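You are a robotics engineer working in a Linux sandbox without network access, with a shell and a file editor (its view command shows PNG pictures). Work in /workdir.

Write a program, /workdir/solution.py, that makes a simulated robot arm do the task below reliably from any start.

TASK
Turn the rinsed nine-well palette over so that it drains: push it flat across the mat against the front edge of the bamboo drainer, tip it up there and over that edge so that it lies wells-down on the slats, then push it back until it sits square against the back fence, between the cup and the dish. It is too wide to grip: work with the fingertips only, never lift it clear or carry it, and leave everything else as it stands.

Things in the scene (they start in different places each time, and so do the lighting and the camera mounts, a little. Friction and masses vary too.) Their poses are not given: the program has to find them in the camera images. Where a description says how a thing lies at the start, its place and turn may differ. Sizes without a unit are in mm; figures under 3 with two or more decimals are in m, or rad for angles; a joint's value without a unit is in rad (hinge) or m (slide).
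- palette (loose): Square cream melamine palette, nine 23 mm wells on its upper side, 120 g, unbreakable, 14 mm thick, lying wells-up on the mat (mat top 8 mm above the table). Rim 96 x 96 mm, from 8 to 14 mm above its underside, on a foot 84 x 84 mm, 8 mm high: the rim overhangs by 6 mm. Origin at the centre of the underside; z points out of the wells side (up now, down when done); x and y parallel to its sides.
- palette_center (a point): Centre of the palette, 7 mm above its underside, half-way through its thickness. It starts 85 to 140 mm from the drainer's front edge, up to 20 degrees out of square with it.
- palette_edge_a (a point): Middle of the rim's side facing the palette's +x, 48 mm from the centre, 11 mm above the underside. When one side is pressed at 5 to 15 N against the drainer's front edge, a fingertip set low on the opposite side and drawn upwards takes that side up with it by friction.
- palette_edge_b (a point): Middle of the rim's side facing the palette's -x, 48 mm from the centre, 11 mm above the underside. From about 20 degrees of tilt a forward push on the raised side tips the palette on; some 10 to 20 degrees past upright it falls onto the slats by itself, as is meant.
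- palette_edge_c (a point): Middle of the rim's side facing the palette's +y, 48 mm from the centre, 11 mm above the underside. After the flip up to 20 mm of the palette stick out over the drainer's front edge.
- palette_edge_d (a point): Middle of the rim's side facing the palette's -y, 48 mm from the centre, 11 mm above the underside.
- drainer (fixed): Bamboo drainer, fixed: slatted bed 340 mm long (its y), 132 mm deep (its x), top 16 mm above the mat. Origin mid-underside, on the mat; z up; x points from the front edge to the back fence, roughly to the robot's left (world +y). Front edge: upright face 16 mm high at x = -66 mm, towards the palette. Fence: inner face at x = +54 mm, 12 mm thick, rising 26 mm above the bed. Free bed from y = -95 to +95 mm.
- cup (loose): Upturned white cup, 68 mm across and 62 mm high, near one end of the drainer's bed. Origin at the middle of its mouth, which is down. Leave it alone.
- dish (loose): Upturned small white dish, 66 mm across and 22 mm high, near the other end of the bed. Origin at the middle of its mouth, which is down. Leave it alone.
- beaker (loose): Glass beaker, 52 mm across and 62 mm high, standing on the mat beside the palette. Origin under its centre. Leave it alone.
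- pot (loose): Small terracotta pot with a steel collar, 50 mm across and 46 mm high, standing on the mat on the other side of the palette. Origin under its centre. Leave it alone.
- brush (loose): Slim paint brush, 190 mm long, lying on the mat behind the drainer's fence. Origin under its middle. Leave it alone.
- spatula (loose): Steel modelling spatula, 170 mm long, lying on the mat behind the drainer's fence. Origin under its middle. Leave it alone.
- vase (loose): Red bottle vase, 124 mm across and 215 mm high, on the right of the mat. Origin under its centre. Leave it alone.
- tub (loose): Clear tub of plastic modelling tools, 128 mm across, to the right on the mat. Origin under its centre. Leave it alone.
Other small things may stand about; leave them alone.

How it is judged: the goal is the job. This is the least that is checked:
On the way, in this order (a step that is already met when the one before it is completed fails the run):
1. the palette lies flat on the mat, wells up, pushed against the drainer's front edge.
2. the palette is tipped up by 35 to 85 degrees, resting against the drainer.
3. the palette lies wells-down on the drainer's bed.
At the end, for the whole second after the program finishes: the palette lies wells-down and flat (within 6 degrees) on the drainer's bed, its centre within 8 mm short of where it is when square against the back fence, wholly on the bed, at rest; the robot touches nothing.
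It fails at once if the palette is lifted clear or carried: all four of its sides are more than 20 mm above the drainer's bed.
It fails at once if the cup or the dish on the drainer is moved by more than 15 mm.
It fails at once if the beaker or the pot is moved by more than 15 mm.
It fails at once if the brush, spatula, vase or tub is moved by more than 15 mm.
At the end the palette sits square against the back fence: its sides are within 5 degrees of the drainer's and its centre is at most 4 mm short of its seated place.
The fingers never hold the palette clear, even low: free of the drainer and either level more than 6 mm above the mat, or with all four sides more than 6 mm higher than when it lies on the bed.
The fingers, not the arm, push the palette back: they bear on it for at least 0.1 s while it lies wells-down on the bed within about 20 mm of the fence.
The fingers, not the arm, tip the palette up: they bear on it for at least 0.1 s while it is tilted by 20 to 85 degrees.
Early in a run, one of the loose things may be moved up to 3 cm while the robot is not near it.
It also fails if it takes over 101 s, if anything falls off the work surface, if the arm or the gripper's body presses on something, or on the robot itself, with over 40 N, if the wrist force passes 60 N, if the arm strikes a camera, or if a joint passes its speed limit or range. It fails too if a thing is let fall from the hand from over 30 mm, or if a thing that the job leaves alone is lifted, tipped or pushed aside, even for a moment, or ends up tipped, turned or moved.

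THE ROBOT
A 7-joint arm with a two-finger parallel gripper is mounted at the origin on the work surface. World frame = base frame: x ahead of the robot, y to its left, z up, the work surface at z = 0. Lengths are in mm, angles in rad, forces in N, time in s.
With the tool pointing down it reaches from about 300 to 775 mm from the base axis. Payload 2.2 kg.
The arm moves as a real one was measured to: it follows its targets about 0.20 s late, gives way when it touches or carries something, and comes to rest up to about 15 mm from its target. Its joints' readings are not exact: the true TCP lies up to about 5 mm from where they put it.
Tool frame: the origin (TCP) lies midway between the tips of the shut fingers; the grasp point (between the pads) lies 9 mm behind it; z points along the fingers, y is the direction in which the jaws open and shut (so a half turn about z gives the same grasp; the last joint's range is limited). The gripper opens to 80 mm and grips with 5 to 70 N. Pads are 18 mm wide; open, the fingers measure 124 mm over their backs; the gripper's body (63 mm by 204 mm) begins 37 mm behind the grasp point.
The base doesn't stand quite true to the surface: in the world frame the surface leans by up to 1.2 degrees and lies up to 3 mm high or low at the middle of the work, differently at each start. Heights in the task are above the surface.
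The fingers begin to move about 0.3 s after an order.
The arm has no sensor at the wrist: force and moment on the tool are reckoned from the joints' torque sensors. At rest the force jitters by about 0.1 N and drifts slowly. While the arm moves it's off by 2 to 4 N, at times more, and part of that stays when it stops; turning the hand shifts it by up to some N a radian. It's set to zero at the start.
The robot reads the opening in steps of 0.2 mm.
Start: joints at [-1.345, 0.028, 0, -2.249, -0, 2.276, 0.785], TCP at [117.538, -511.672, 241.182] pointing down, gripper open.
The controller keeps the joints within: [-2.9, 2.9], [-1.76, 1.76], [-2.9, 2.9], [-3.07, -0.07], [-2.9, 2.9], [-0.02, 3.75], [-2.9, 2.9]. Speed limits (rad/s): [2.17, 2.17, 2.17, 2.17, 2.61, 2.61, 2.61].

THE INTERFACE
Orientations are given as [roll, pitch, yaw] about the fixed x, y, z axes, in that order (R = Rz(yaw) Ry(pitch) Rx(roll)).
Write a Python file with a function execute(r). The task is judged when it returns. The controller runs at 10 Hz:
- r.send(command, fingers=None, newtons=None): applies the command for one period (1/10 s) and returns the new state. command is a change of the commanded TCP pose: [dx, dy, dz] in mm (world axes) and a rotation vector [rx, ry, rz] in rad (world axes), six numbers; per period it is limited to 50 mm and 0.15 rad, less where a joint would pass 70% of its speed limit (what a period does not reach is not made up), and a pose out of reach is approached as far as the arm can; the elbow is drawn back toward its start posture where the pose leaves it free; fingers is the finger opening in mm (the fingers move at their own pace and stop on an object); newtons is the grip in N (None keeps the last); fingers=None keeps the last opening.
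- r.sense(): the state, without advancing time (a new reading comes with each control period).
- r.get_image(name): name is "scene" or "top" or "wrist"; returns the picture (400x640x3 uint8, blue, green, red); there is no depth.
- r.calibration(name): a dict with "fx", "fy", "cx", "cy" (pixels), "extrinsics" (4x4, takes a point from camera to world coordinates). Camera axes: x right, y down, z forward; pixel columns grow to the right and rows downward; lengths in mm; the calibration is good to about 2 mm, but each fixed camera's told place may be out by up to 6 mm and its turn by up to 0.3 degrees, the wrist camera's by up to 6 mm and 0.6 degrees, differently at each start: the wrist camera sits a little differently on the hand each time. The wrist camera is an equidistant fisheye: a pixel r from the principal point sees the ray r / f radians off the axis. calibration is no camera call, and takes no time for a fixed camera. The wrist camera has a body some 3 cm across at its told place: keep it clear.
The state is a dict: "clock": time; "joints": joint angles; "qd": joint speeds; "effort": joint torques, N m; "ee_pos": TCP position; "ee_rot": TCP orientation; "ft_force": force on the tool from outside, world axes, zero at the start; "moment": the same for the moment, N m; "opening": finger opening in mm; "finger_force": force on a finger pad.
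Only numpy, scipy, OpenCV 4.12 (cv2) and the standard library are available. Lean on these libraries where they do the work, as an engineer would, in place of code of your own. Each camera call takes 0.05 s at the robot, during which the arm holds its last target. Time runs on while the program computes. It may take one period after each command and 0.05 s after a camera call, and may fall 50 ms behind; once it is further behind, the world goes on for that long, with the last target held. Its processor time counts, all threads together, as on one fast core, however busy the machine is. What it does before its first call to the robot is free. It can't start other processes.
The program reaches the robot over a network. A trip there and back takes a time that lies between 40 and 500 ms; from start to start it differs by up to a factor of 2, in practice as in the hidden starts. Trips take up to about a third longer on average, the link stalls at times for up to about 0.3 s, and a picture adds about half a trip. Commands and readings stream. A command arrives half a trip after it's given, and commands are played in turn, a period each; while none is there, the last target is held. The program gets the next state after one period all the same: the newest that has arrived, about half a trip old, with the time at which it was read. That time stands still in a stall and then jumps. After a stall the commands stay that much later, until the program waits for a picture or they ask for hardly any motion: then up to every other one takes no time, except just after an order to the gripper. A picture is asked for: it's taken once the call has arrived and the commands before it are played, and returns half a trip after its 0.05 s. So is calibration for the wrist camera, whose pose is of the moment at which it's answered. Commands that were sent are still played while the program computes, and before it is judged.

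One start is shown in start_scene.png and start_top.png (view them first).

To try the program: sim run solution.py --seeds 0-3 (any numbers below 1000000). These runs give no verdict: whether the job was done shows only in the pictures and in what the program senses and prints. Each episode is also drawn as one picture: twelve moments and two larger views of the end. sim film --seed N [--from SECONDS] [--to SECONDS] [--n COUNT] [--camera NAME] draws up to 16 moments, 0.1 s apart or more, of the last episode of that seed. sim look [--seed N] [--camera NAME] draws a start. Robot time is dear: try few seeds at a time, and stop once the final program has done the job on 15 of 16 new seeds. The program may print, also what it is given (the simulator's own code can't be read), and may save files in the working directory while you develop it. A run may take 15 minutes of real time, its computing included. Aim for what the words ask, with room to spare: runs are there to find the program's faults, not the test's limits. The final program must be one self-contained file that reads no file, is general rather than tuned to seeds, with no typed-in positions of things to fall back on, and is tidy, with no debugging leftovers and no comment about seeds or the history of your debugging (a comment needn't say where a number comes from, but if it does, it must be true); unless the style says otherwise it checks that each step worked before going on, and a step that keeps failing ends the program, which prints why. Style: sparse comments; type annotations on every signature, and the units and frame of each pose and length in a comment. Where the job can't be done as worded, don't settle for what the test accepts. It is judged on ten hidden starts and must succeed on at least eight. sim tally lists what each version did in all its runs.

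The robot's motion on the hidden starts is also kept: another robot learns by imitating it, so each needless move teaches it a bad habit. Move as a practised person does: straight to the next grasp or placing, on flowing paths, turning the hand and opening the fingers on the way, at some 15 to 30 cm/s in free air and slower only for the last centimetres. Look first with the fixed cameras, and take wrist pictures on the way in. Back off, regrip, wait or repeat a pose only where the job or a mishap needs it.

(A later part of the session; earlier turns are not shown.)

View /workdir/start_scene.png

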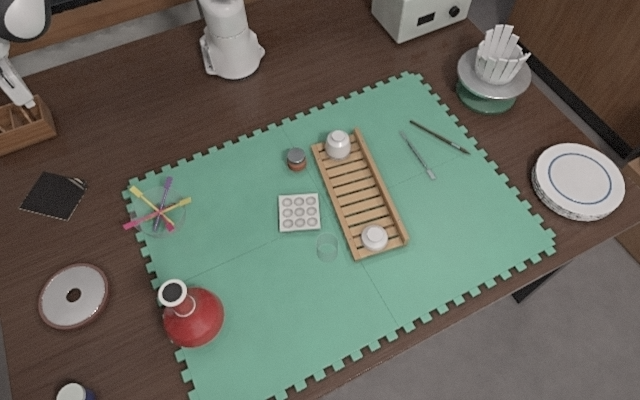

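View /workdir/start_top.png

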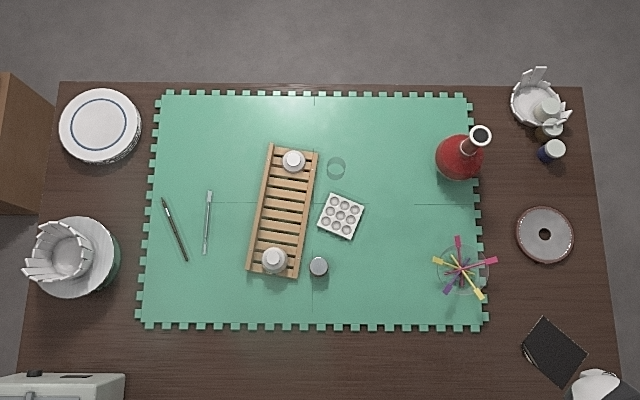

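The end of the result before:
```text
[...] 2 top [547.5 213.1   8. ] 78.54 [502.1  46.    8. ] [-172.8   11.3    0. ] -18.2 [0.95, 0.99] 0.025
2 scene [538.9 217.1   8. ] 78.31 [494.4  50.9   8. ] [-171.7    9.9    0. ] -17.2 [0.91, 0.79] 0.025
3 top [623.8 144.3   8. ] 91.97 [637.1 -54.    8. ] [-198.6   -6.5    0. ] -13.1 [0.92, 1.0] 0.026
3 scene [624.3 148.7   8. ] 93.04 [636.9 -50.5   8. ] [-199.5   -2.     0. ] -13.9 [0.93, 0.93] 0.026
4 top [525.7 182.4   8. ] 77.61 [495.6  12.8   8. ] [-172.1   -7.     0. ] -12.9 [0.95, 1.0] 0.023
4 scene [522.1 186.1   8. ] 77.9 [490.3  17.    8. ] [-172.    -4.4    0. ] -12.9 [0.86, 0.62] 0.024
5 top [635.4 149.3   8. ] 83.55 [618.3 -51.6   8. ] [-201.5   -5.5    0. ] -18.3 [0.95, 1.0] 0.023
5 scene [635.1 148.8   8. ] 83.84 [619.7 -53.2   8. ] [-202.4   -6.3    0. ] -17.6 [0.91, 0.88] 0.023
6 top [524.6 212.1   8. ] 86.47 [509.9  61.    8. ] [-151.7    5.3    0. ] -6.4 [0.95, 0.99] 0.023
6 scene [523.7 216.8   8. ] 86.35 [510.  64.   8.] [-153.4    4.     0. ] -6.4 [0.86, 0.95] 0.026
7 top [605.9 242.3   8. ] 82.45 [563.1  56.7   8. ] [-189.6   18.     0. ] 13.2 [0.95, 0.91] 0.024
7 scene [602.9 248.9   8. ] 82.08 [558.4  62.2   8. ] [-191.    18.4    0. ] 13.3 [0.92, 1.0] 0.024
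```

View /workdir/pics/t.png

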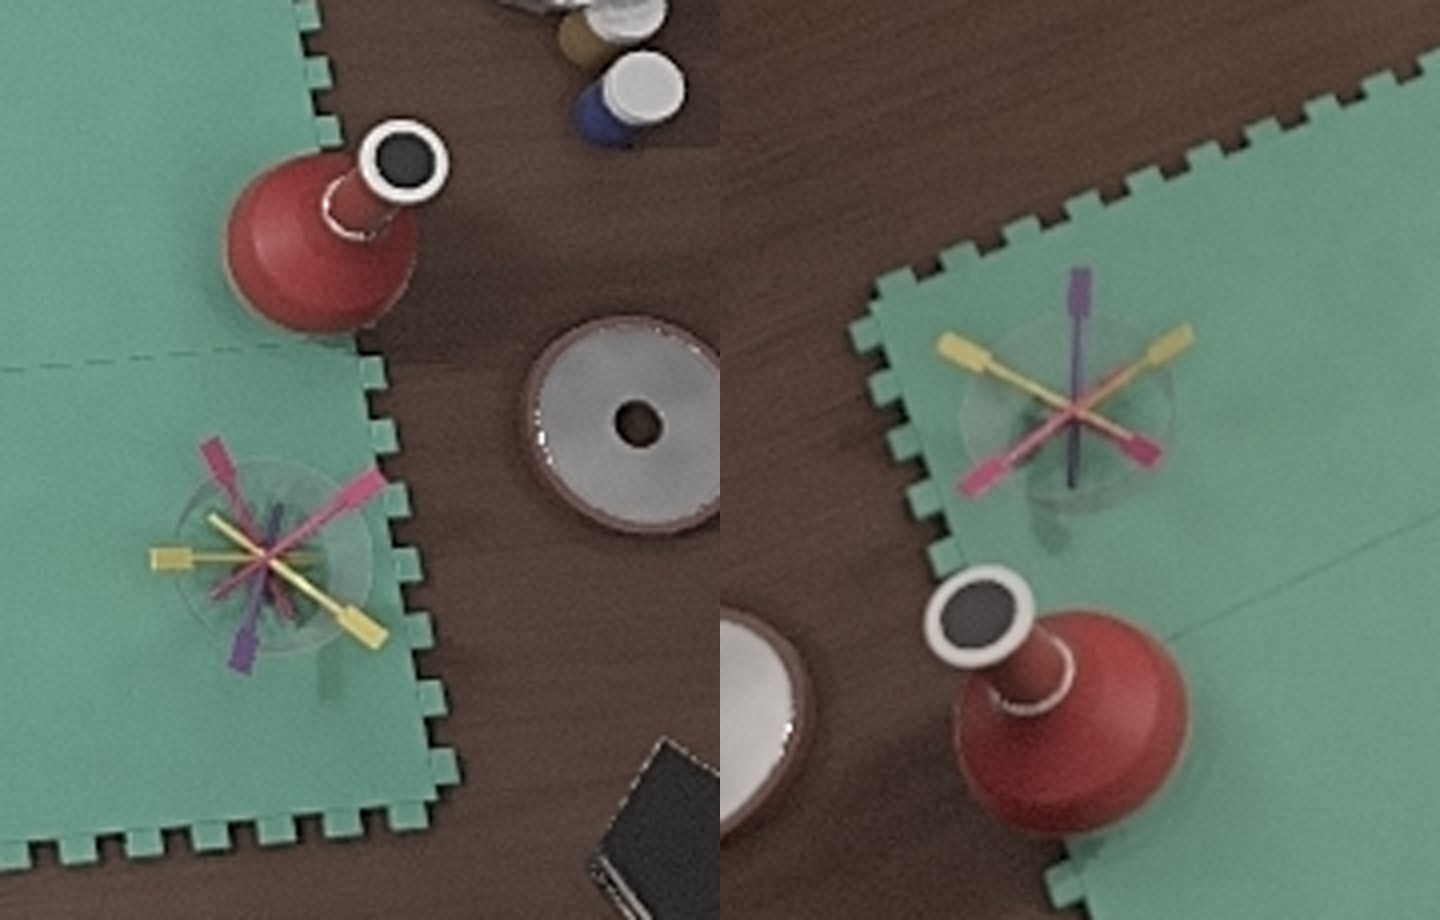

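```bash
cd /workdir; python3 - <<'E'
import pickle,cv2,numpy as np
d=pickle.load(open('/workdir/data/s2.pkl','rb'))
def P(c): return np.array([[c['fx'],0,c['cx']],[0,c['fy'],c['cy']],[0,0,1]])@np.linalg.inv(c['extrinsics'])[:3]
for a,b in [((235,668),(1080,270)),((152,558),(1192,332)),((403,163),(978,615))]:
    X=cv2.triangulatePoints(P(d['top'][1]),P(d['scene'][1]),np.array([380+a[0]/4,100+a[1]/4]),np.array([90+(b[0]-720)/4,100+b[1]/4]));print((X[:3]/X[3]).T)
E
cat vis.py > exp1.py; cat >> exp1.py <<'E'
import pickle
def hand(h,a): return turn(h)*Rotation.from_rotvec([0,-a,0])*Rotation.from_matrix([[0,-1,0],[-1,0,0],[0,0,-1]])
TIP=np.array([0,40.,0])
def execute(r):
    np.set_printoptions(precision=1,suppress=True,linewidth=200)
    s=r.sense(); R=Rotation.from_euler('xyz',s['ee_rot']); p=np.array(s['ee_pos']); s0=s
    wc=r.calibration('wrist')
    v=View(r.get_image('top'),r.calibration('top'));D=find_drainer(v);P=find_palette(v,D,False)
    log=[];pics=[]
    def step(tip,Q):
        nonlocal p,R,s
        t=tip-Q.apply(TIP)
        s=r.send(np.r_[t-p,(Q*R.inv()).as_rotvec()]);p,R=t,Q
        M=Rotation.from_euler('xyz',s['ee_rot']);m=s['ee_pos']+M.apply(TIP)
        print(f"{s['clock']:.2f}",P.into(tip),P.into(m),np.degrees(turn(-P.yaw).apply((M*Q.inv()).as_rotvec())),turn(-P.yaw).apply(s['ft_force']),round(s['finger_force'],2),s['opening'])
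    def move(tip,Q,T):
        a=p+R.apply(TIP);sl=Slerp([0,1],Rotation.concatenate([R,Q]));n=int(T*10)
        for i in range(1,n+1):
            u=i/n;u=u*u*(3-2*u);step(a+(tip-a)*u,sl(u))
    def pic():
        im=r.get_image('wrist');ss=r.sense();pics.append((im,ss,r.calibration('wrist'),r.sense()))
    Q=hand(P.yaw,np.radians(18))
    move(P.out([-110,0,200]),Q,2.5)
    move(P.out([-70,0,60]),Q,1);pic()
    move(P.out([-70,0,60]),Q,.6)
    move(P.out([-70,0,15]),Q,.8);move(P.out([-70,0,15]),Q,.6);pic()
    f0=s['ft_force'].copy();z=15
    while s['ft_force'][2]-f0[2]<10 and z>-30:
        z-=1.5;step(P.out([-70,0,z]),Q)
    move(P.out([-70,0,z]),Q,.6);pic()
    move(P.out([-70,0,z+20]),Q,1.5);move(P.out([-70,0,z+20]),Q,.6)
    pickle.dump((s0,wc,pics,(D.origin,D.yaw),(P.origin,P.yaw)),open(f'data/e1_{int(P.origin[0])}.pkl','wb'))
E
sim run exp1.py --seeds 2-3
```

```text
[[ 382.76871445 -272.33101811   77.78701814]]
[[ 455.61603549 -229.54316549   79.91875198]]
[[ 647.905058   -372.77553948  223.4857645 ]]
seed 2: ran (13.0 s)
  peaks (forces smoothed over 0.04 s; joint_speed as a share of its limit): {'wrist_N': 16.08, 'joint_speed': 0.29}
  printed:
    0.53 [-699.1   86.9  232.9] [-701.9   87.3  233.1] [ 0.   0.1 -0.2] [-0.2 -0.   0. ] 0.0 80.58
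    0.61 [-691.1   85.7  232.5] [-701.9   87.3  233.1] [ 0.1  0.3 -0.9] [-0.1 -0.1 -0.1] 0.0 80.58
    0.72 [-678.4   83.9  231.8] [-701.8   87.2  233.1] [ 0.3  0.7 -1.9] [-0.1  0.  -0.1] 0.0 80.58
    0.82 [-661.3   81.3  230.8] [-700.5   86.4  232.5] [ 0.6  1.1 -3. ] [-0.6 -0.2  0.2] 0.0 80.58
    0.93 [-640.3   78.2  229.6] [-695.6   84.   230.2] [ 1.   1.5 -4.2] [-1.7  0.2 -0.2] 0.0 80.58
    1.02 [-616.    74.7  228.3] [-686.5   80.8  227.1] [ 1.7  1.9 -5.1] [-1.5 -0.3  1.1] 0.0 80.58
    1.12 [-588.7   70.6  226.7] [-673.4   77.1  224.7] [ 2.2  2.3 -6.1] [-3.  -0.4  0.7] 0.0 80.58
    1.22 [-558.8   66.2  225.1] [-653.8   72.1  222.9] [ 2.6  2.5 -7. ] [-0.7  0.1  0.4] 0.0 80.58
    1.32 [-527.    61.5  223.3] [-627.7   66.2  221.6] [ 2.9  2.6 -7.6] [-1.6  0.5 -0.4] 0.0 80.58
    1.43 [-493.5   56.6  221.4] [-599.9   60.8  220.7] [ 3.   2.8 -8.1] [-1.5 -1.7 -1.1] 0.0 80.58
    1.52 [-459.    51.5  219.5] [-570.2   55.9  219.8] [ 3.2  3.  -8.6] [-0.6 -1.1  0. ] 0.0 80.58
    1.60 [-423.7   46.3  217.5] [-546.7   52.4  218.9] [ 3.4  3.3 -9.6] [-0.8 -0.   0.2] 0.0 80.58
    1.72 [-388.2   41.   215.5] [-507.6   47.   217.3] [ 3.4  3.2 -9.4] [-0.7  0.2 -1.1] 0.0 80.58
    1.82 [-352.9   35.8  213.6] [-471.9   42.4  215.8] [ 3.6  3.3 -9.5] [-0.7 -0.4 -2.1] 0.0 80.58
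    1.91 [-318.3   30.7  211.6] [-438.4   38.5  214.5] [ 3.6  3.4 -9.6] [-0.7 -0.1  1.3] 0.0 80.58
    2.02 [-284.9   25.8  209.8] [-395.7   33.6  212.9] [ 3.4  3.4 -8.8] [-1.  -1.   0.1] 0.0 80.58
    2.12 [-253.    21.1  208. ] [-359.9   29.8  211.5] [ 3.2  3.4 -8.3] [-0.4 -0.3  0.1] 0.0 80.58
    2.21 [-223.2   16.7  206.3] [-330.9   26.8  210.2] [ 3.   3.5 -8.1] [ 0.5  0.8 -0.1] 0.0 80.58
    2.33 [-195.9   12.7  204.8] [-292.   23.  209.] [ 2.5  3.3 -6.8] [-0.3  0.3  1. ] 0.0 80.58
    2.42 [-171.6    9.1  203.4] [-260.9   20.9  209.1] [ 2.   3.3 -6. ] [-0.4  0.3 -0.1] 0.0 80.58
    2.52 [-150.6    6.   202.3] [-232.5   20.3  208.2] [ 1.4  3.3 -5.2] [ 0.8  0.5 -0.6] 0.0 80.58
    2.62 [-133.5    3.5  201.3] [-208.6   19.9  206.8] [ 1.1  3.2 -4.5] [-0.7 -0.4  0.5] 0.0 80.58
    2.72 [-120.8    1.6  200.6] [-184.8   18.3  205.6] [ 0.7  3.  -3.5] [-0.2 -1.   1.6] 0.0 80.58
    2.83 [-112.8    0.4  200.2] [-162.3   15.5  204.6] [ 0.4  2.6 -2.2] [-0.4  1.  -0.2] 0.0 80.58
    2.92 [-110.   -0.  200.] [-145.    12.7  203.5] [ 0.2  2.2 -1. ] [ 0.7  0.2 -1.3] 0.0 80.58
    3.02 [-108.9   -0.   196.1] [-131.3   10.1  202.2] [0.1 1.8 0.1] [-0.7 -1.  -0.5] 0.0 80.58
    3.12 [-105.8   -0.   185.4] [-122.1    8.3  200.8] [0.  1.5 0.9] [ 0.3 -0.7  0.3] 0.0 80.58
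    3.23 [-101.4   -0.   169.8] [-116.     6.7  199.2] [0.1 1.3 1.3] [ 0.  -0.7  0.9] 0.0 80.58
    3.33 [-95.9  -0.  150.7] [-114.     5.6  196.2] [0.  1.2 1.4] [-0.4 -1.   1.8] 0.0 80.58
    3.42 [-90.  -0. 130.] [-111.8    4.5  190.9] [-0.1  1.1  1.2] [ 0.  -1.6  1.1] 0.0 80.58
    3.51 [-84.1  -0.  109.3] [-107.8    3.5  181.8] [-0.2  0.9  0.9] [-1.6 -1.2  1.5] 0.0 80.58
    3.61 [-78.6  -0.   90.2] [-101.8    3.2  167.1] [-0.1  0.8  0.5] [-0.4 -1.1  2. ] 0.0 80.58
    3.73 [-74.2   0.   74.6] [-94.1   4.3 144.8] [-0.   0.7  0.2] [-0.5 -0.   0.7] 0.0 80.58
    3.81 [-71.1   0.   63.9] [-89.7   6.1 127.1] [0.1 0.7 0.1] [0.4 0.8 1.8] 0.0 80.58
    3.92 [-70.  -0.  60.] [-85.3   8.8 102.9] [0.3 0.9 0.1] [-0.   0.1  1. ] 0.0 80.58
    4.41 [-70.  -0.  60.] [-75.5   5.6  58.8] [1.  0.9 0.2] [ 1.5 -1.7  1.4] 0.0 80.58
    4.49 [-70.  -0.  60.] [-75.    4.8  59.3] [0.9 0.8 0.1] [ 2.  -1.2  1.2] 0.0 80.58
    4.61 [-70.  -0.  60.] [-74.7   4.2  59.6] [0.8 0.8 0.1] [ 1.6 -0.9  1.9] 0.0 80.58
    4.71 [-70.  -0.  60.] [-74.7   4.1  59.6] [0.8 0.8 0.1] [ 1.5 -0.8  1.9] 0.0 80.58
    4.81 [-70.  -0.  60.] [-74.7   4.1  59.6] [0.8 0.8 0.1] [ 1.8 -0.8  1.6] 0.0 80.58
    4.90 [-70.  -0.  60.] [-74.7   4.1  59.7] [0.8 0.8 0.1] [ 1.6 -0.8  1.7] 0.0 80.58
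    5.00 [-70.   -0.   58.1] [-74.7   4.1  59.6] [0.8 0.8 0.1] [ 1.7 -0.9  1.8] 0.0 80.58
    5.11 [-70.  -0.  53.] [-74.7   4.1  59.7] [0.8 0.8 0.1] [ 1.6 -1.   1.8] 0.0 80.58
    5.20 [-70.   -0.   45.8] [-74.7   4.1  59.6] [0.8 0.8 0.1] [ 1.8 -0.8  1.7] 0.0 80.58
    5.31 [-70.   -0.   37.5] [-74.6   4.2  59.1] [0.8 0.7 0.1] [ 1.7 -0.8  2.2] 0.0 80.58
    5.40 [-70.   -0.   29.2] [-74.6   4.5  56.9] [0.7 0.7 0.1] [ 1.  -0.1  2.7] 0.0 80.58
    5.49 [-70.  -0.  22.] [-74.5   5.4  52.6] [0.6 0.8 0.1] [0.3 0.3 2. ] 0.0 80.58
    5.58 [-70.   -0.   16.9] [-74.3   6.4  46.3] [0.5 0.8 0.2] [0.2 1.1 1.3] 0.0 80.58
    5.70 [-70.  -0.  15.] [-73.8   7.4  37. ] [0.5 0.9 0.3] [ 0.1 -0.6  1.7] 0.0 80.58
    5.80 [-70.  -0.  15.] [-73.6   7.8  29. ] [0.6 1.  0.3] [-0.3  0.1  1.5] 0.0 80.58
    5.90 [-70.  -0.  15.] [-73.6   7.7  22.3] [0.6 1.  0.3] [0.2 1.2 0.8] 0.0 80.58
    6.00 [-70.  -0.  15.] [-73.6   7.2  17.9] [0.7 1.  0.3] [0.3 0.6 0.5] 0.0 80.58
    6.11 [-70.  -0.  15.] [-73.3   6.4  15.7] [0.8 0.9 0.2] [0.9 0.5 0.3] 0.0 80.58
    6.21 [-70.  -0.  15.] [-72.9   5.9  15.5] [0.8 0.8 0.1] [0.6 0.2 0.6] 0.0 80.58
    6.30 [-70.  -0.  15.] [-72.4   5.7  15.8] [0.8 0.7 0.1] [ 0.3 -1.   0.2] 0.0 80.58
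    6.79 [-70.   -0.   13.5] [-71.7   5.2  16.5] [0.7 0.5 0. ] [ 0.  -0.2 -0.3] 0.0 80.58
    6.89 [-70.  -0.  12.] [-71.7   5.2  16.5] [0.7 0.5 0. ] [ 0.1 -0.5 -0. ] 0.0 80.58
    6.97 [-70.   -0.   10.5] [-71.7   5.2  16.4] [0.7 0.5 0. ] [-0.  -0.3 -0. ] 0.0 80.58
    7.09 [-70.  -0.   9.] [-71.5   5.4  15.7] [ 0.7  0.4 -0. ] [-0.5 -0.2  0. ] 0.0 80.58
    7.18 [-70.   -0.    7.5] [-71.6   5.7  14.7] [ 0.7  0.4 -0.1] [-0.3  0.6  1. ] 0.0 80.58
    7.29 [-70.  -0.   6.] [-71.7   6.1  13.1] [ 0.7  0.4 -0.2] [-0.6  0.9  0.7] 0.0 80.58
    7.39 [-70.   -0.    4.5] [-71.9   6.6  11.6] [ 0.7  0.4 -0.3] [0.5 1.  0.3] 0.0 80.58
    7.47 [-70.  -0.   3.] [-72.    6.8  10.6] [ 0.8  0.4 -0.4] [0.4 1.1 0.3] 0.0 80.58
    7.58 [-70.   -0.    1.5] [-71.9   7.    9. ] [ 0.8  0.4 -0.6] [0.  0.9 0.5] 0.0 80.58
    7.67 [-70.  -0.   0.] [-71.8   7.1   7.7] [ 0.8  0.3 -0.7] [-0.4  0.4 -0.2] 0.0 80.58
    7.78 [-70.   -0.   -1.5] [-71.8   7.2   6.1] [ 0.8  0.3 -0.7] [-0.2  0.9 -0.3] 0.0 80.58
    7.88 [-70.  -0.  -3.] [-71.8   7.1   4.8] [ 0.8  0.3 -0.6] [-0.3  0.5 -0.1] 0.16 80.58
    7.98 [-70.   -0.   -4.5] [-71.7   6.8   4.5] [ 0.7  0.2 -0.6] [-1.8  2.8  4.3] 2.11 80.58
    8.09 [-70.  -0.  -6.] [-71.6   6.7   4.4] [ 0.8  0.1 -0.5] [-2.7  5.4  7.9] 3.82 80.58
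    8.19 [-70.   -0.   -7.5] [-71.7   6.8   4.4] [ 0.8  0.1 -0.4] [-2.6  5.4  8.5] 4.3 80.58
    8.28 [-70.  -0.  -9.] [-71.7   6.8   4.4] [ 0.8  0.  -0.3] [-2.9  6.1 10.1] 4.95 80.58
    8.38 [-70.   -0.  -10.5] [-71.7   6.8   4.3] [ 0.7  0.  -0.1] [-3.   6.6 11. ] 5.54 80.58
    8.49 [-70.   -0.  -10.5] [-71.7   6.9   4.3] [ 0.6  0.  -0. ] [-2.9  6.2 12.4] 6.24 80.58
    8.59 [-70.   -0.  -10.5] [-71.6   6.9   4.2] [0.5 0.1 0. ] [-3.3  6.6 13.4] 6.86 80.58
    8.68 [-70.   -0.  -10.5] [-71.6   6.9   4.2] [0.5 0.1 0. ] [-3.3  6.7 14.1] 7.03 80.58
    8.78 [-70.   -0.  -10.5] [-71.6   6.9   4.2] [0.5 0.1 0. ] [-3.4  6.7 13.7] 7.02 80.58
    8.88 [-70.   -0.  -10.5] [-71.6   6.9   4.2] [0.5 0.1 0. ] [-3.4  6.5 13.9] 7.02 80.58
    8.97 [-70.   -0.  -10.5] [-71.6   6.9   4.2] [0.5 0.2 0. ] [-3.3  6.4 13.9] 7.02 80.58
    9.47 [-70.   -0.  -10.2] [-71.6   6.9   4.2] [0.5 0.2 0. ] [-3.4  6.5 14. ] 7.04 80.58
    9.57 [-70.   -0.   -9.5] [-71.6   6.9   4.2] [0.5 0.2 0. ] [-3.6  6.6 13.9] 7.04 80.58
    9.62 [-70.   -0.   -8.4] [-71.6   6.9   4.2] [0.5 0.2 0. ] [-3.5  6.6 13.8] 6.98 80.58
    9.78 [-70.  -0.  -7.] [-71.6   6.9   4.2] [0.5 0.2 0.1] [-3.3  6.4 13.3] 6.62 80.58
    9.88 [-70.   -0.   -5.3] [-71.6   6.9   4.2] [0.5 0.2 0.1] [-3.1  6.4 13.2] 6.67 80.58
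    9.97 [-70.   -0.   -3.5] [-71.5   6.9   4.3] [0.6 0.3 0.1] [-3.3  5.8 12.1] 6.18 80.58
    10.08 [-70.   -0.   -1.5] [-71.5   6.9   4.3] [0.6 0.3 0.1] [-3.   5.8 11.1] 5.59 80.58
    10.17 [-70.   -0.    0.5] [-71.5   6.9   4.4] [0.6 0.3 0.1] [-2.9  5.5  9.8] 5.04 80.58
    10.28 [-70.   -0.    2.5] [-71.5   6.8   4.4] [0.6 0.3 0.1] [-2.6  5.1  8.1] 4.21 80.58
    10.38 [-70.   -0.    4.3] [-71.5   6.8   4.5] [0.7 0.3 0.1] [-2.5  4.8  6.6] 3.49 80.58
    10.47 [-70.  -0.   6.] [-71.4   6.6   4.6] [0.7 0.3 0.2] [-1.6  2.4  3. ] 2.04 80.58
    10.58 [-70.   -0.    7.4] [-71.4   6.2   4.7] [0.6 0.3 0.4] [-1.   0.5  0.9] 0.78 80.58
    10.68 [-70.   -0.    8.5] [-71.6   5.6   5. ] [0.5 0.3 0.5] [ 0.3 -0.6 -0.2] 0.03 80.58
    10.78 [-70.   -0.    9.2] [-72.2   4.7   5.3] [0.5 0.3 0.6] [-0.  -0.7 -0.6] 0.0 80.58
    10.88 [-70.   -0.    9.5] [-72.4   4.2   5.6] [0.4 0.3 0.6] [-0.7 -0.6 -0.9] 0.0 80.58
    10.97 [-70.   -0.    9.5] [-72.3   3.9   6. ] [0.4 0.2 0.6] [-0.7 -1.2 -0.5] 0.0 80.58
    11.07 [-70.   -0.    9.5] [-71.9   3.7   6.3] [0.4 0.2 0.6] [-0.6 -1.3 -0.6] 0.0 80.58
    11.18 [-70.   -0.    9.5] [-71.6   3.6   6.6] [0.4 0.2 0.6] [-0.6 -1.2 -0.5] 0.0 80.58
    11.28 [-70.   -0.    9.5] [-71.4   3.4   6.9] [0.4 0.2 0.6] [-0.4 -0.7  0.2] 0.0 80.58
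    11.38 [-70.   -0.    9.5] [-71.3   3.2   7.1] [0.4 0.1 0.6] [-1.  -0.8 -0. ] 0.0 80.58
    11.47 [-70.   -0.    9.5] [-71.2   2.9   7.4] [0.4 0.1 0.6] [-1.3 -0.8  0.1] 0.0 80.58
seed 3: ran (14.5 s)
  peaks (forces smoothed over 0.04 s; joint_speed as a share of its limit): {'wrist_N': 16.47, 'joint_speed': 0.25}
  printed:
    0.53 [-564.9  454.   232.9] [-567.   456.1  233.1] [ 0.   0.1 -0.3] [-0.1  0.1  0.1] 0.0 80.58
    0.65 [-558.7  447.8  232.5] [-567.   456.1  233.1] [ 0.2  0.3 -1.2] [-0.1  0.3 -0.1] 0.0 80.58
    0.75 [-548.9  438.   231.8] [-567.   456.1  233.1] [ 0.4  0.6 -2.6] [ 0.   0.1 -0. ] 0.0 80.58
    0.84 [-535.7  424.8  230.8] [-566.9  455.7  233.1] [ 0.7  1.1 -4.4] [-0.3  0.3 -0. ] 0.0 80.58
    0.94 [-519.5  408.7  229.6] [-565.8  453.7  232.8] [ 1.1  1.6 -6.5] [-1.   0.6 -1.1] 0.0 80.58
    1.05 [-500.7  389.9  228.3] [-561.8  447.4  231.1] [ 1.6  2.1 -8.3] [-1.6  0.5 -2. ] 0.0 80.58
    1.14 [-479.6  368.9  226.7] [-555.3  438.   228.6] [  2.2   2.6 -10.1] [-0.7 -0.  -2. ] 0.0 80.58
    1.25 [-456.6  345.9  225.1] [-543.2  422.5  225.5] [  2.8   3.  -11.4] [-1.7  1.8 -1.5] 0.0 80.58
    1.35 [-432.   321.4  223.3] [-527.8  404.4  223.2] [  3.1   3.3 -12.7] [-2.3  0.7 -0.9] 0.0 80.58
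    1.43 [-406.1  295.6  221.4] [-512.3  387.4  222. ] [  3.3   3.7 -14.3] [-1.4  0.4 -1.3] 0.0 80.58
    1.53 [-379.4  268.9  219.5] [-491.1  365.3  220.8] [  3.4   4.1 -15.2] [-2.2  0.6 -1.4] 0.0 80.58
    1.62 [-352.2  241.7  217.5] [-470.5  345.   219.9] [  3.5   4.5 -16.3] [-1.6  1.2 -2.3] 0.0 80.58
    1.73 [-324.8  214.4  215.5] [-445.3  320.8  218.7] [  3.4   4.7 -16.8] [-2.6 -0.2  0. ] 0.0 80.58
    1.85 [-297.6  187.2  213.6] [-415.4  292.4  217.2] [  3.2   4.8 -16.6] [-1.7 -0.3 -1.3] 0.0 80.58
    1.95 [-270.9  160.6  211.6] [-387.5  267.2  216.3] [  3.1   4.9 -16.7] [-3.  -0.4 -1.1] 0.0 80.58
    2.03 [-245.   134.8  209.8] [-362.5  247.3  215.9] [  3.1   5.3 -17.2] [-1.   0.3 -2.2] 0.0 80.58
    2.12 [-220.4  110.2  208. ] [-334.6  226.7  215.4] [  3.1   5.5 -17.1] [-1.5  1.1 -1.8] 0.0 80.58
    2.25 [-197.4   87.3  206.3] [-298.5  197.7  215.2] [  2.7   5.5 -15.6] [-0.8  1.1 -1.4] 0.0 80.58
    2.33 [-176.3   66.2  204.8] [-276.1  177.7  215. ] [  2.5   5.7 -15.5] [-0.1  1.7 -1.3] 0.0 80.58
    2.45 [-157.5   47.4  203.4] [-246.5  149.4  213.9] [  2.    5.6 -13.9] [-0.7  0.5 -2.6] 0.0 80.58
    2.54 [-141.4   31.3  202.3] [-224.5  127.6  212.5] [  1.6   5.4 -13. ] [-1.1  0.7 -0.5] 0.0 80.58
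    2.64 [-128.2   18.1  201.3] [-201.5  104.9  210.5] [  1.3   5.  -11.7] [-0.5  0.8 -1.9] 0.0 80.58
    2.75 [-118.3    8.3  200.6] [-178.1   82.1  208.4] [ 0.9  4.2 -9.9] [-0.7  0.4 -1.8] 0.0 80.58
    2.85 [-112.1    2.1  200.2] [-158.7   63.   206.6] [ 0.6  3.4 -8.1] [-0.3 -0.2 -0.4] 0.0 80.58
    2.93 [-110.    0.  200.] [-144.5   48.8  205.1] [ 0.3  2.6 -6.5] [-0.5  0.7 -2. ] 0.0 80.58
    3.03 [-108.9    0.   196.1] [-130.1   34.1  203.4] [ 0.   1.7 -4.6] [-0.3 -0.  -2.2] 0.0 80.58
    3.14 [-105.8    0.   185.4] [-118.    21.4  201.6] [-0.2  1.  -3. ] [-1.3  0.4 -1.2] 0.0 80.58
    3.21 [-101.4    0.   169.8] [-112.5   15.4  200.6] [-0.3  0.6 -2.2] [-0.9 -0.2 -0.6] 0.0 80.58
    3.33 [-95.9  -0.  150.7] [-106.8    8.2  198.7] [-0.4  0.1 -1.4] [-1.4  1.4 -1.1] 0.0 80.58
    3.44 [-90.  -0. 130.] [-105.8    6.1  195.3] [-0.3  0.  -1.2] [-2.1  1.5 -0.5] 0.0 80.58
    3.52 [-84.1   0.  109.3] [-105.1    6.7  190.6] [ 0.1 -0.  -1. ] [-1.5  0.4 -0.3] 0.0 80.58
    3.63 [-78.6  -0.   90.2] [-102.1    6.6  178.8] [ 0.5 -0.1 -0.7] [-2.1  1.6 -1.9] 0.0 80.58
    3.74 [-74.2  -0.   74.6] [-97.    4.7 161.9] [ 0.6 -0.2 -0.7] [0.5 0.3 0.8] 0.0 80.58
    3.85 [-71.1  -0.   63.9] [-90.2   3.6 139.9] [ 0.6 -0.3 -0.6] [-0.8  2.2 -1.2] 0.0 80.58
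    3.94 [-70.  -0.  60.] [-84.1   3.6 119.7] [ 0.7 -0.3 -0.6] [-0.2  0.6 -0.9] 0.0 80.58
    4.66 [-70.  -0.  60.] [-68.2   5.6  57.7] [ 1.  -0.2 -0.5] [-1.6  2.5 -0.2] 0.0 80.58
    4.73 [-70.  -0.  60.] [-68.2   5.6  57.7] [ 1.  -0.2 -0.5] [-1.6  2.6 -0.2] 0.0 80.58
    4.86 [-70.  -0.  60.] [-68.2   5.6  57.7] [ 1.  -0.2 -0.5] [-1.5  2.5 -0.1] 0.0 80.58
    4.95 [-70.  -0.  60.] [-68.2   5.6  57.7] [ 1.  -0.2 -0.5] [-1.6  2.8 -0.2] 0.0 80.58
    5.08 [-70.  -0.  60.] [-68.7   5.6  57.6] [ 1.  -0.2 -0.4] [-1.5  1.7 -0.6] 0.0 80.58
    5.17 [-70.  -0.  60.] [-69.2   5.6  57.4] [ 1.  -0.1 -0.4] [-1.3  1.8 -1.1] 0.0 80.58
    5.25 [-70.   -0.   58.1] [-69.4   5.5  57.3] [ 1.  -0.1 -0.4] [-0.7  2.  -1.1] 0.0 80.58
    5.37 [-70.  -0.  53.] [-69.6   5.5  57.2] [ 1.   0.  -0.3] [-0.6  1.7 -1. ] 0.0 80.58
    5.47 [-70.   -0.   45.8] [-69.6   5.4  57.1] [ 1.   0.1 -0.3] [-0.7  1.5 -1. ] 0.0 80.58
    5.55 [-70.   -0.   37.5] [-69.7   5.3  56.9] [ 1.   0.2 -0.2] [-0.8  1.1 -1.1] 0.0 80.58
    5.67 [-70.   -0.   29.2] [-70.1   5.5  56.5] [ 1.   0.3 -0.1] [-0.7  0.5 -0.7] 0.0 80.58
    5.76 [-70.  -0.  22.] [-70.5   5.5  55.5] [ 1.   0.4 -0.1] [-0.4  0.1 -0. ] 0.0 80.58
    5.87 [-70.   -0.   16.9] [-70.9   5.6  51.5] [ 0.9  0.6 -0. ] [-0.7  0.1 -0.8] 0.0 80.58
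    5.96 [-70.  -0.  15.] [-71.    6.3  45.2] [ 0.9  0.6 -0. ] [-1.2 -0.3 -1.4] 0.0 80.58
    6.05 [-70.  -0.  15.] [-71.1   7.3  37.4] [0.9 0.7 0. ] [ 0.6  1.1 -0.5] 0.0 80.58
    6.17 [-70.  -0.  15.] [-71.1   8.7  27.3] [1.  0.7 0.1] [0.  0.8 0.2] 0.0 80.58
    6.27 [-70.  -0.  15.] [-71.1   9.3  20.5] [1.1 0.7 0.1] [-0.5  0.6 -0.5] 0.0 80.58
    6.35 [-70.  -0.  15.] [-71.1   9.3  17. ] [1.1 0.7 0.1] [-0.3  0.6 -1.1] 0.0 80.58
    6.47 [-70.  -0.  15.] [-71.1   8.6  15.4] [1.1 0.7 0.1] [-0.6  0.8 -0.3] 0.0 80.58
    6.57 [-70.  -0.  15.] [-71.1   7.9  15.7] [1.  0.7 0.1] [0.  0.9 0.4] 0.0 80.58
    7.29 [-70.   -0.   13.5] [-71.    6.9  16.1] [0.9 0.7 0.1] [-0.3  1.3  0.4] 0.0 80.58
    7.32 [-70.  -0.  12.] [-71.    6.9  16.1] [0.9 0.7 0.1] [-0.   1.3  0.4] 0.0 80.58
    7.47 [-70.   -0.   10.5] [-71.    6.9  16.1] [0.9 0.7 0.1] [-0.   1.3  0.4] 0.0 80.58
    7.58 [-70.  -0.   9.] [-71.    6.9  16.1] [0.9 0.7 0.1] [-0.2  1.1  0.6] 0.0 80.58
    7.68 [-70.   -0.    7.5] [-71.1   7.1  15.7] [0.9 0.7 0.1] [0.3 1.1 1. ] 0.0 80.58
    7.77 [-70.  -0.   6.] [-71.1   7.4  15. ] [1.  0.7 0.1] [-0.   1.   0.1] 0.0 80.58
    7.88 [-70.   -0.    4.5] [-71.1   7.7  13.6] [1.  0.7 0.1] [-0.2  0.6  0.1] 0.0 80.58
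    7.99 [-70.  -0.   3.] [-71.    8.   11.9] [1.  0.7 0.1] [-0.1  1.  -0.3] 0.0 80.58
    8.07 [-70.   -0.    1.5] [-71.    8.   10.7] [1.  0.7 0.1] [-0.5  0.8  0. ] 0.0 80.58
    8.19 [-70.  -0.   0.] [-71.    8.1   8.7] [1.  0.7 0.1] [-1.5  0.7 -0.9] 0.0 80.58
    8.28 [-70.   -0.   -1.5] [-71.    8.1   7.4] [1.  0.7 0.1] [-0.6  0.7 -0.9] 0.0 80.58
    8.39 [-70.  -0.  -3.] [-71.    8.1   5.8] [1.  0.6 0.1] [-1.5  0.5 -0.9] 0.0 80.58
    8.47 [-70.   -0.   -4.5] [-71.    8.    4.6] [1.  0.6 0.1] [-1.3  2.1  2.3] 2.01 80.58
    8.57 [-70.  -0.  -6.] [-71.    7.9   4.5] [1.  0.6 0.1] [-1.1  3.1  2.1] 1.8 80.58
    8.68 [-70.   -0.   -7.5] [-71.    7.9   4.5] [1.  0.6 0.1] [-0.7  3.2  2.6] 2.03 80.58
    8.79 [-70.  -0.  -9.] [-71.    8.    4.5] [1.1 0.6 0. ] [-0.7  3.   3.2] 2.36 80.58
    8.88 [-70.   -0.  -10.5] [-71.    8.    4.4] [1.1 0.6 0. ] [-1.   3.3  3.6] 2.63 80.58
    8.98 [-70.  -0. -12.] [-71.    8.    4.4] [1.1 0.7 0. ] [-0.8  3.2  4.4] 2.96 80.58
    9.09 [-70.   -0.  -13.5] [-71.    8.    4.3] [1.1 0.7 0. ] [-0.7  3.9  5.2] 3.43 80.58
    9.19 [-70.  -0. -15.] [-71.    8.    4.3] [1.1 0.7 0. ] [-0.8  4.1  6.2] 3.88 80.58
    9.27 [-70.   -0.  -16.5] [-71.    8.    4.2] [ 1.1  0.7 -0. ] [-0.8  4.5  7. ] 4.23 80.58
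    9.38 [-70.  -0. -18.] [-71.    8.    4.2] [ 1.1  0.7 -0. ] [-0.6  4.8  7.8] 4.72 80.58
    9.48 [-70.   -0.  -19.5] [-71.    8.    4.1] [ 1.   0.7 -0. ] [-0.8  5.4  9. ] 5.22 80.58
    9.55 [-70.  -0. -21.] [-71.    8.    4.1] [ 1.1  0.7 -0. ] [-0.7  5.6  9.7] 5.52 80.58
    9.68 [-70.   -0.  -22.5] [-71.   8.   4.] [ 1.1  0.7 -0. ] [-0.6  6.  10.7] 6.14 80.343
    9.78 [-70.   -0.  -22.5] [-71.   8.   4.] [ 1.   0.7 -0. ] [-0.7  6.3 11.7] 6.52 80.343
    9.89 [-70.   -0.  -22.5] [-71.   8.   4.] [ 1.   0.7 -0. ] [-0.8  6.7 12.8] 7.06 80.343
    9.98 [-70.   -0.  -22.5] [-71.    8.    3.9] [ 1.   0.7 -0. ] [-0.8  6.9 13.6] 7.48 80.343
    10.08 [-70.   -0.  -22.5] [-71.    8.    3.9] [ 1.   0.7 -0.1] [-0.7  7.2 13.8] 7.63 80.343
    10.19 [-70.   -0.  -22.5] [-71.    8.    3.9] [ 1.   0.7 -0.1] [-0.5  7.1 14. ] 7.67 80.343
    10.29 [-70.   -0.  -22.5] [-71.    8.    3.9] [ 1.   0.7 -0.1] [-0.7  7.  14. ] 7.68 80.343
    10.96 [-70.   -0.  -22.2] [-71.    8.    3.9] [ 1.   0.7 -0.1] [-0.7  7.3 14.3] 7.77 80.343
    11.08 [-70.   -0.  -21.5] [-71.    8.    3.9] [ 1.   0.7 -0.1] [-0.5  7.1 14.1] 7.77 80.343
    11.17 [-70.   -0.  -20.4] [-71.    8.    3.9] [ 1.   0.7 -0.1] [-0.6  7.2 14.2] 7.77 80.343
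    11.29 [-70.  -0. -19.] [-71.    8.    3.9] [ 1.   0.7 -0.1] [-0.5  7.3 14.2] 7.77 80.343
    11.37 [-70.   -0.  -17.3] [-71.    8.    3.9] [ 1.   0.7 -0.1] [-0.5  7.4 14.2] 7.74 80.343
    11.48 [-70.   -0.  -15.5] [-71.    8.    3.9] [ 1.   0.7 -0.1] [-0.8  7.7 13.8] 7.68 80.343
    11.59 [-70.   -0.  -13.5] [-71.    8.    3.9] [ 1.   0.7 -0.1] [-0.8  7.9 13.6] 7.6 80.343
    11.68 [-70.   -0.  -11.5] [-71.    7.9   3.9] [ 1.   0.7 -0.1] [-0.9  8.  13.5] 7.53 80.343
    11.79 [-70.   -0.   -9.5] [-71.    7.9   4. ] [ 1.   0.7 -0.1] [-0.9  8.2 13.3] 7.41 80.343
    11.86 [-70.   -0.   -7.7] [-71.    7.9   4. ] [ 1.   0.7 -0.1] [-1.   8.4 12.9] 7.34 80.343
    11.99 [-70.  -0.  -6.] [-71.    7.9   4. ] [ 1.   0.7 -0.1] [-0.9  8.6 12.6] 7.13 80.343
    12.08 [-70.   -0.   -4.6] [-71.    7.8   4.1] [ 1.   0.7 -0.1] [-0.9  8.5 11.5] 6.62 80.343
    12.16 [-70.   -0.   -3.5] [-71.    7.8   4.1] [ 1.   0.7 -0.1] [-0.9  8.3 10.5] 6.25 80.343
    12.28 [-70.   -0.   -2.8] [-71.    7.8   4.1] [ 1.   0.7 -0.2] [-0.9  7.9  9.6] 5.67 80.58
    12.39 [-70.   -0.   -2.5] [-71.    7.8   4.2] [ 1.   0.7 -0.2] [-0.8  7.8  8.9] 5.25 80.58
    12.49 [-70.   -0.   -2.5] [-71.    7.8   4.2] [ 1.   0.7 -0.2] [-0.8  7.6  8.2] 4.96 80.58
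    12.58 [-70.   -0.   -2.5] [-71.    7.8   4.2] [ 1.   0.7 -0.2] [-0.8  7.5  7.6] 4.77 80.58
    12.67 [-70.   -0.   -2.5] [-71.    7.8   4.3] [ 1.   0.6 -0.2] [-0.8  7.6  7.6] 4.71 80.58
    12.78 [-70.   -0.   -2.5] [-71.    7.8   4.3] [ 1.   0.6 -0.2] [-0.9  7.5  7.5] 4.68 80.58
    12.88 [-70.   -0.   -2.5] [-71.    7.8   4.3] [ 1.   0.6 -0.2] [-0.7  7.5  7.3] 4.66 80.58
    12.97 [-70.   -0.   -2.5] [-71.    7.8   4.3] [ 1.   0.6 -0.2] [-0.7  7.3  7.4] 4.65 80.58
seed 2 drawn, picture: /workdir/pics/film_10_2.png
seed 3 drawn, picture: /workdir/pics/film_10_3.png
2 run
```

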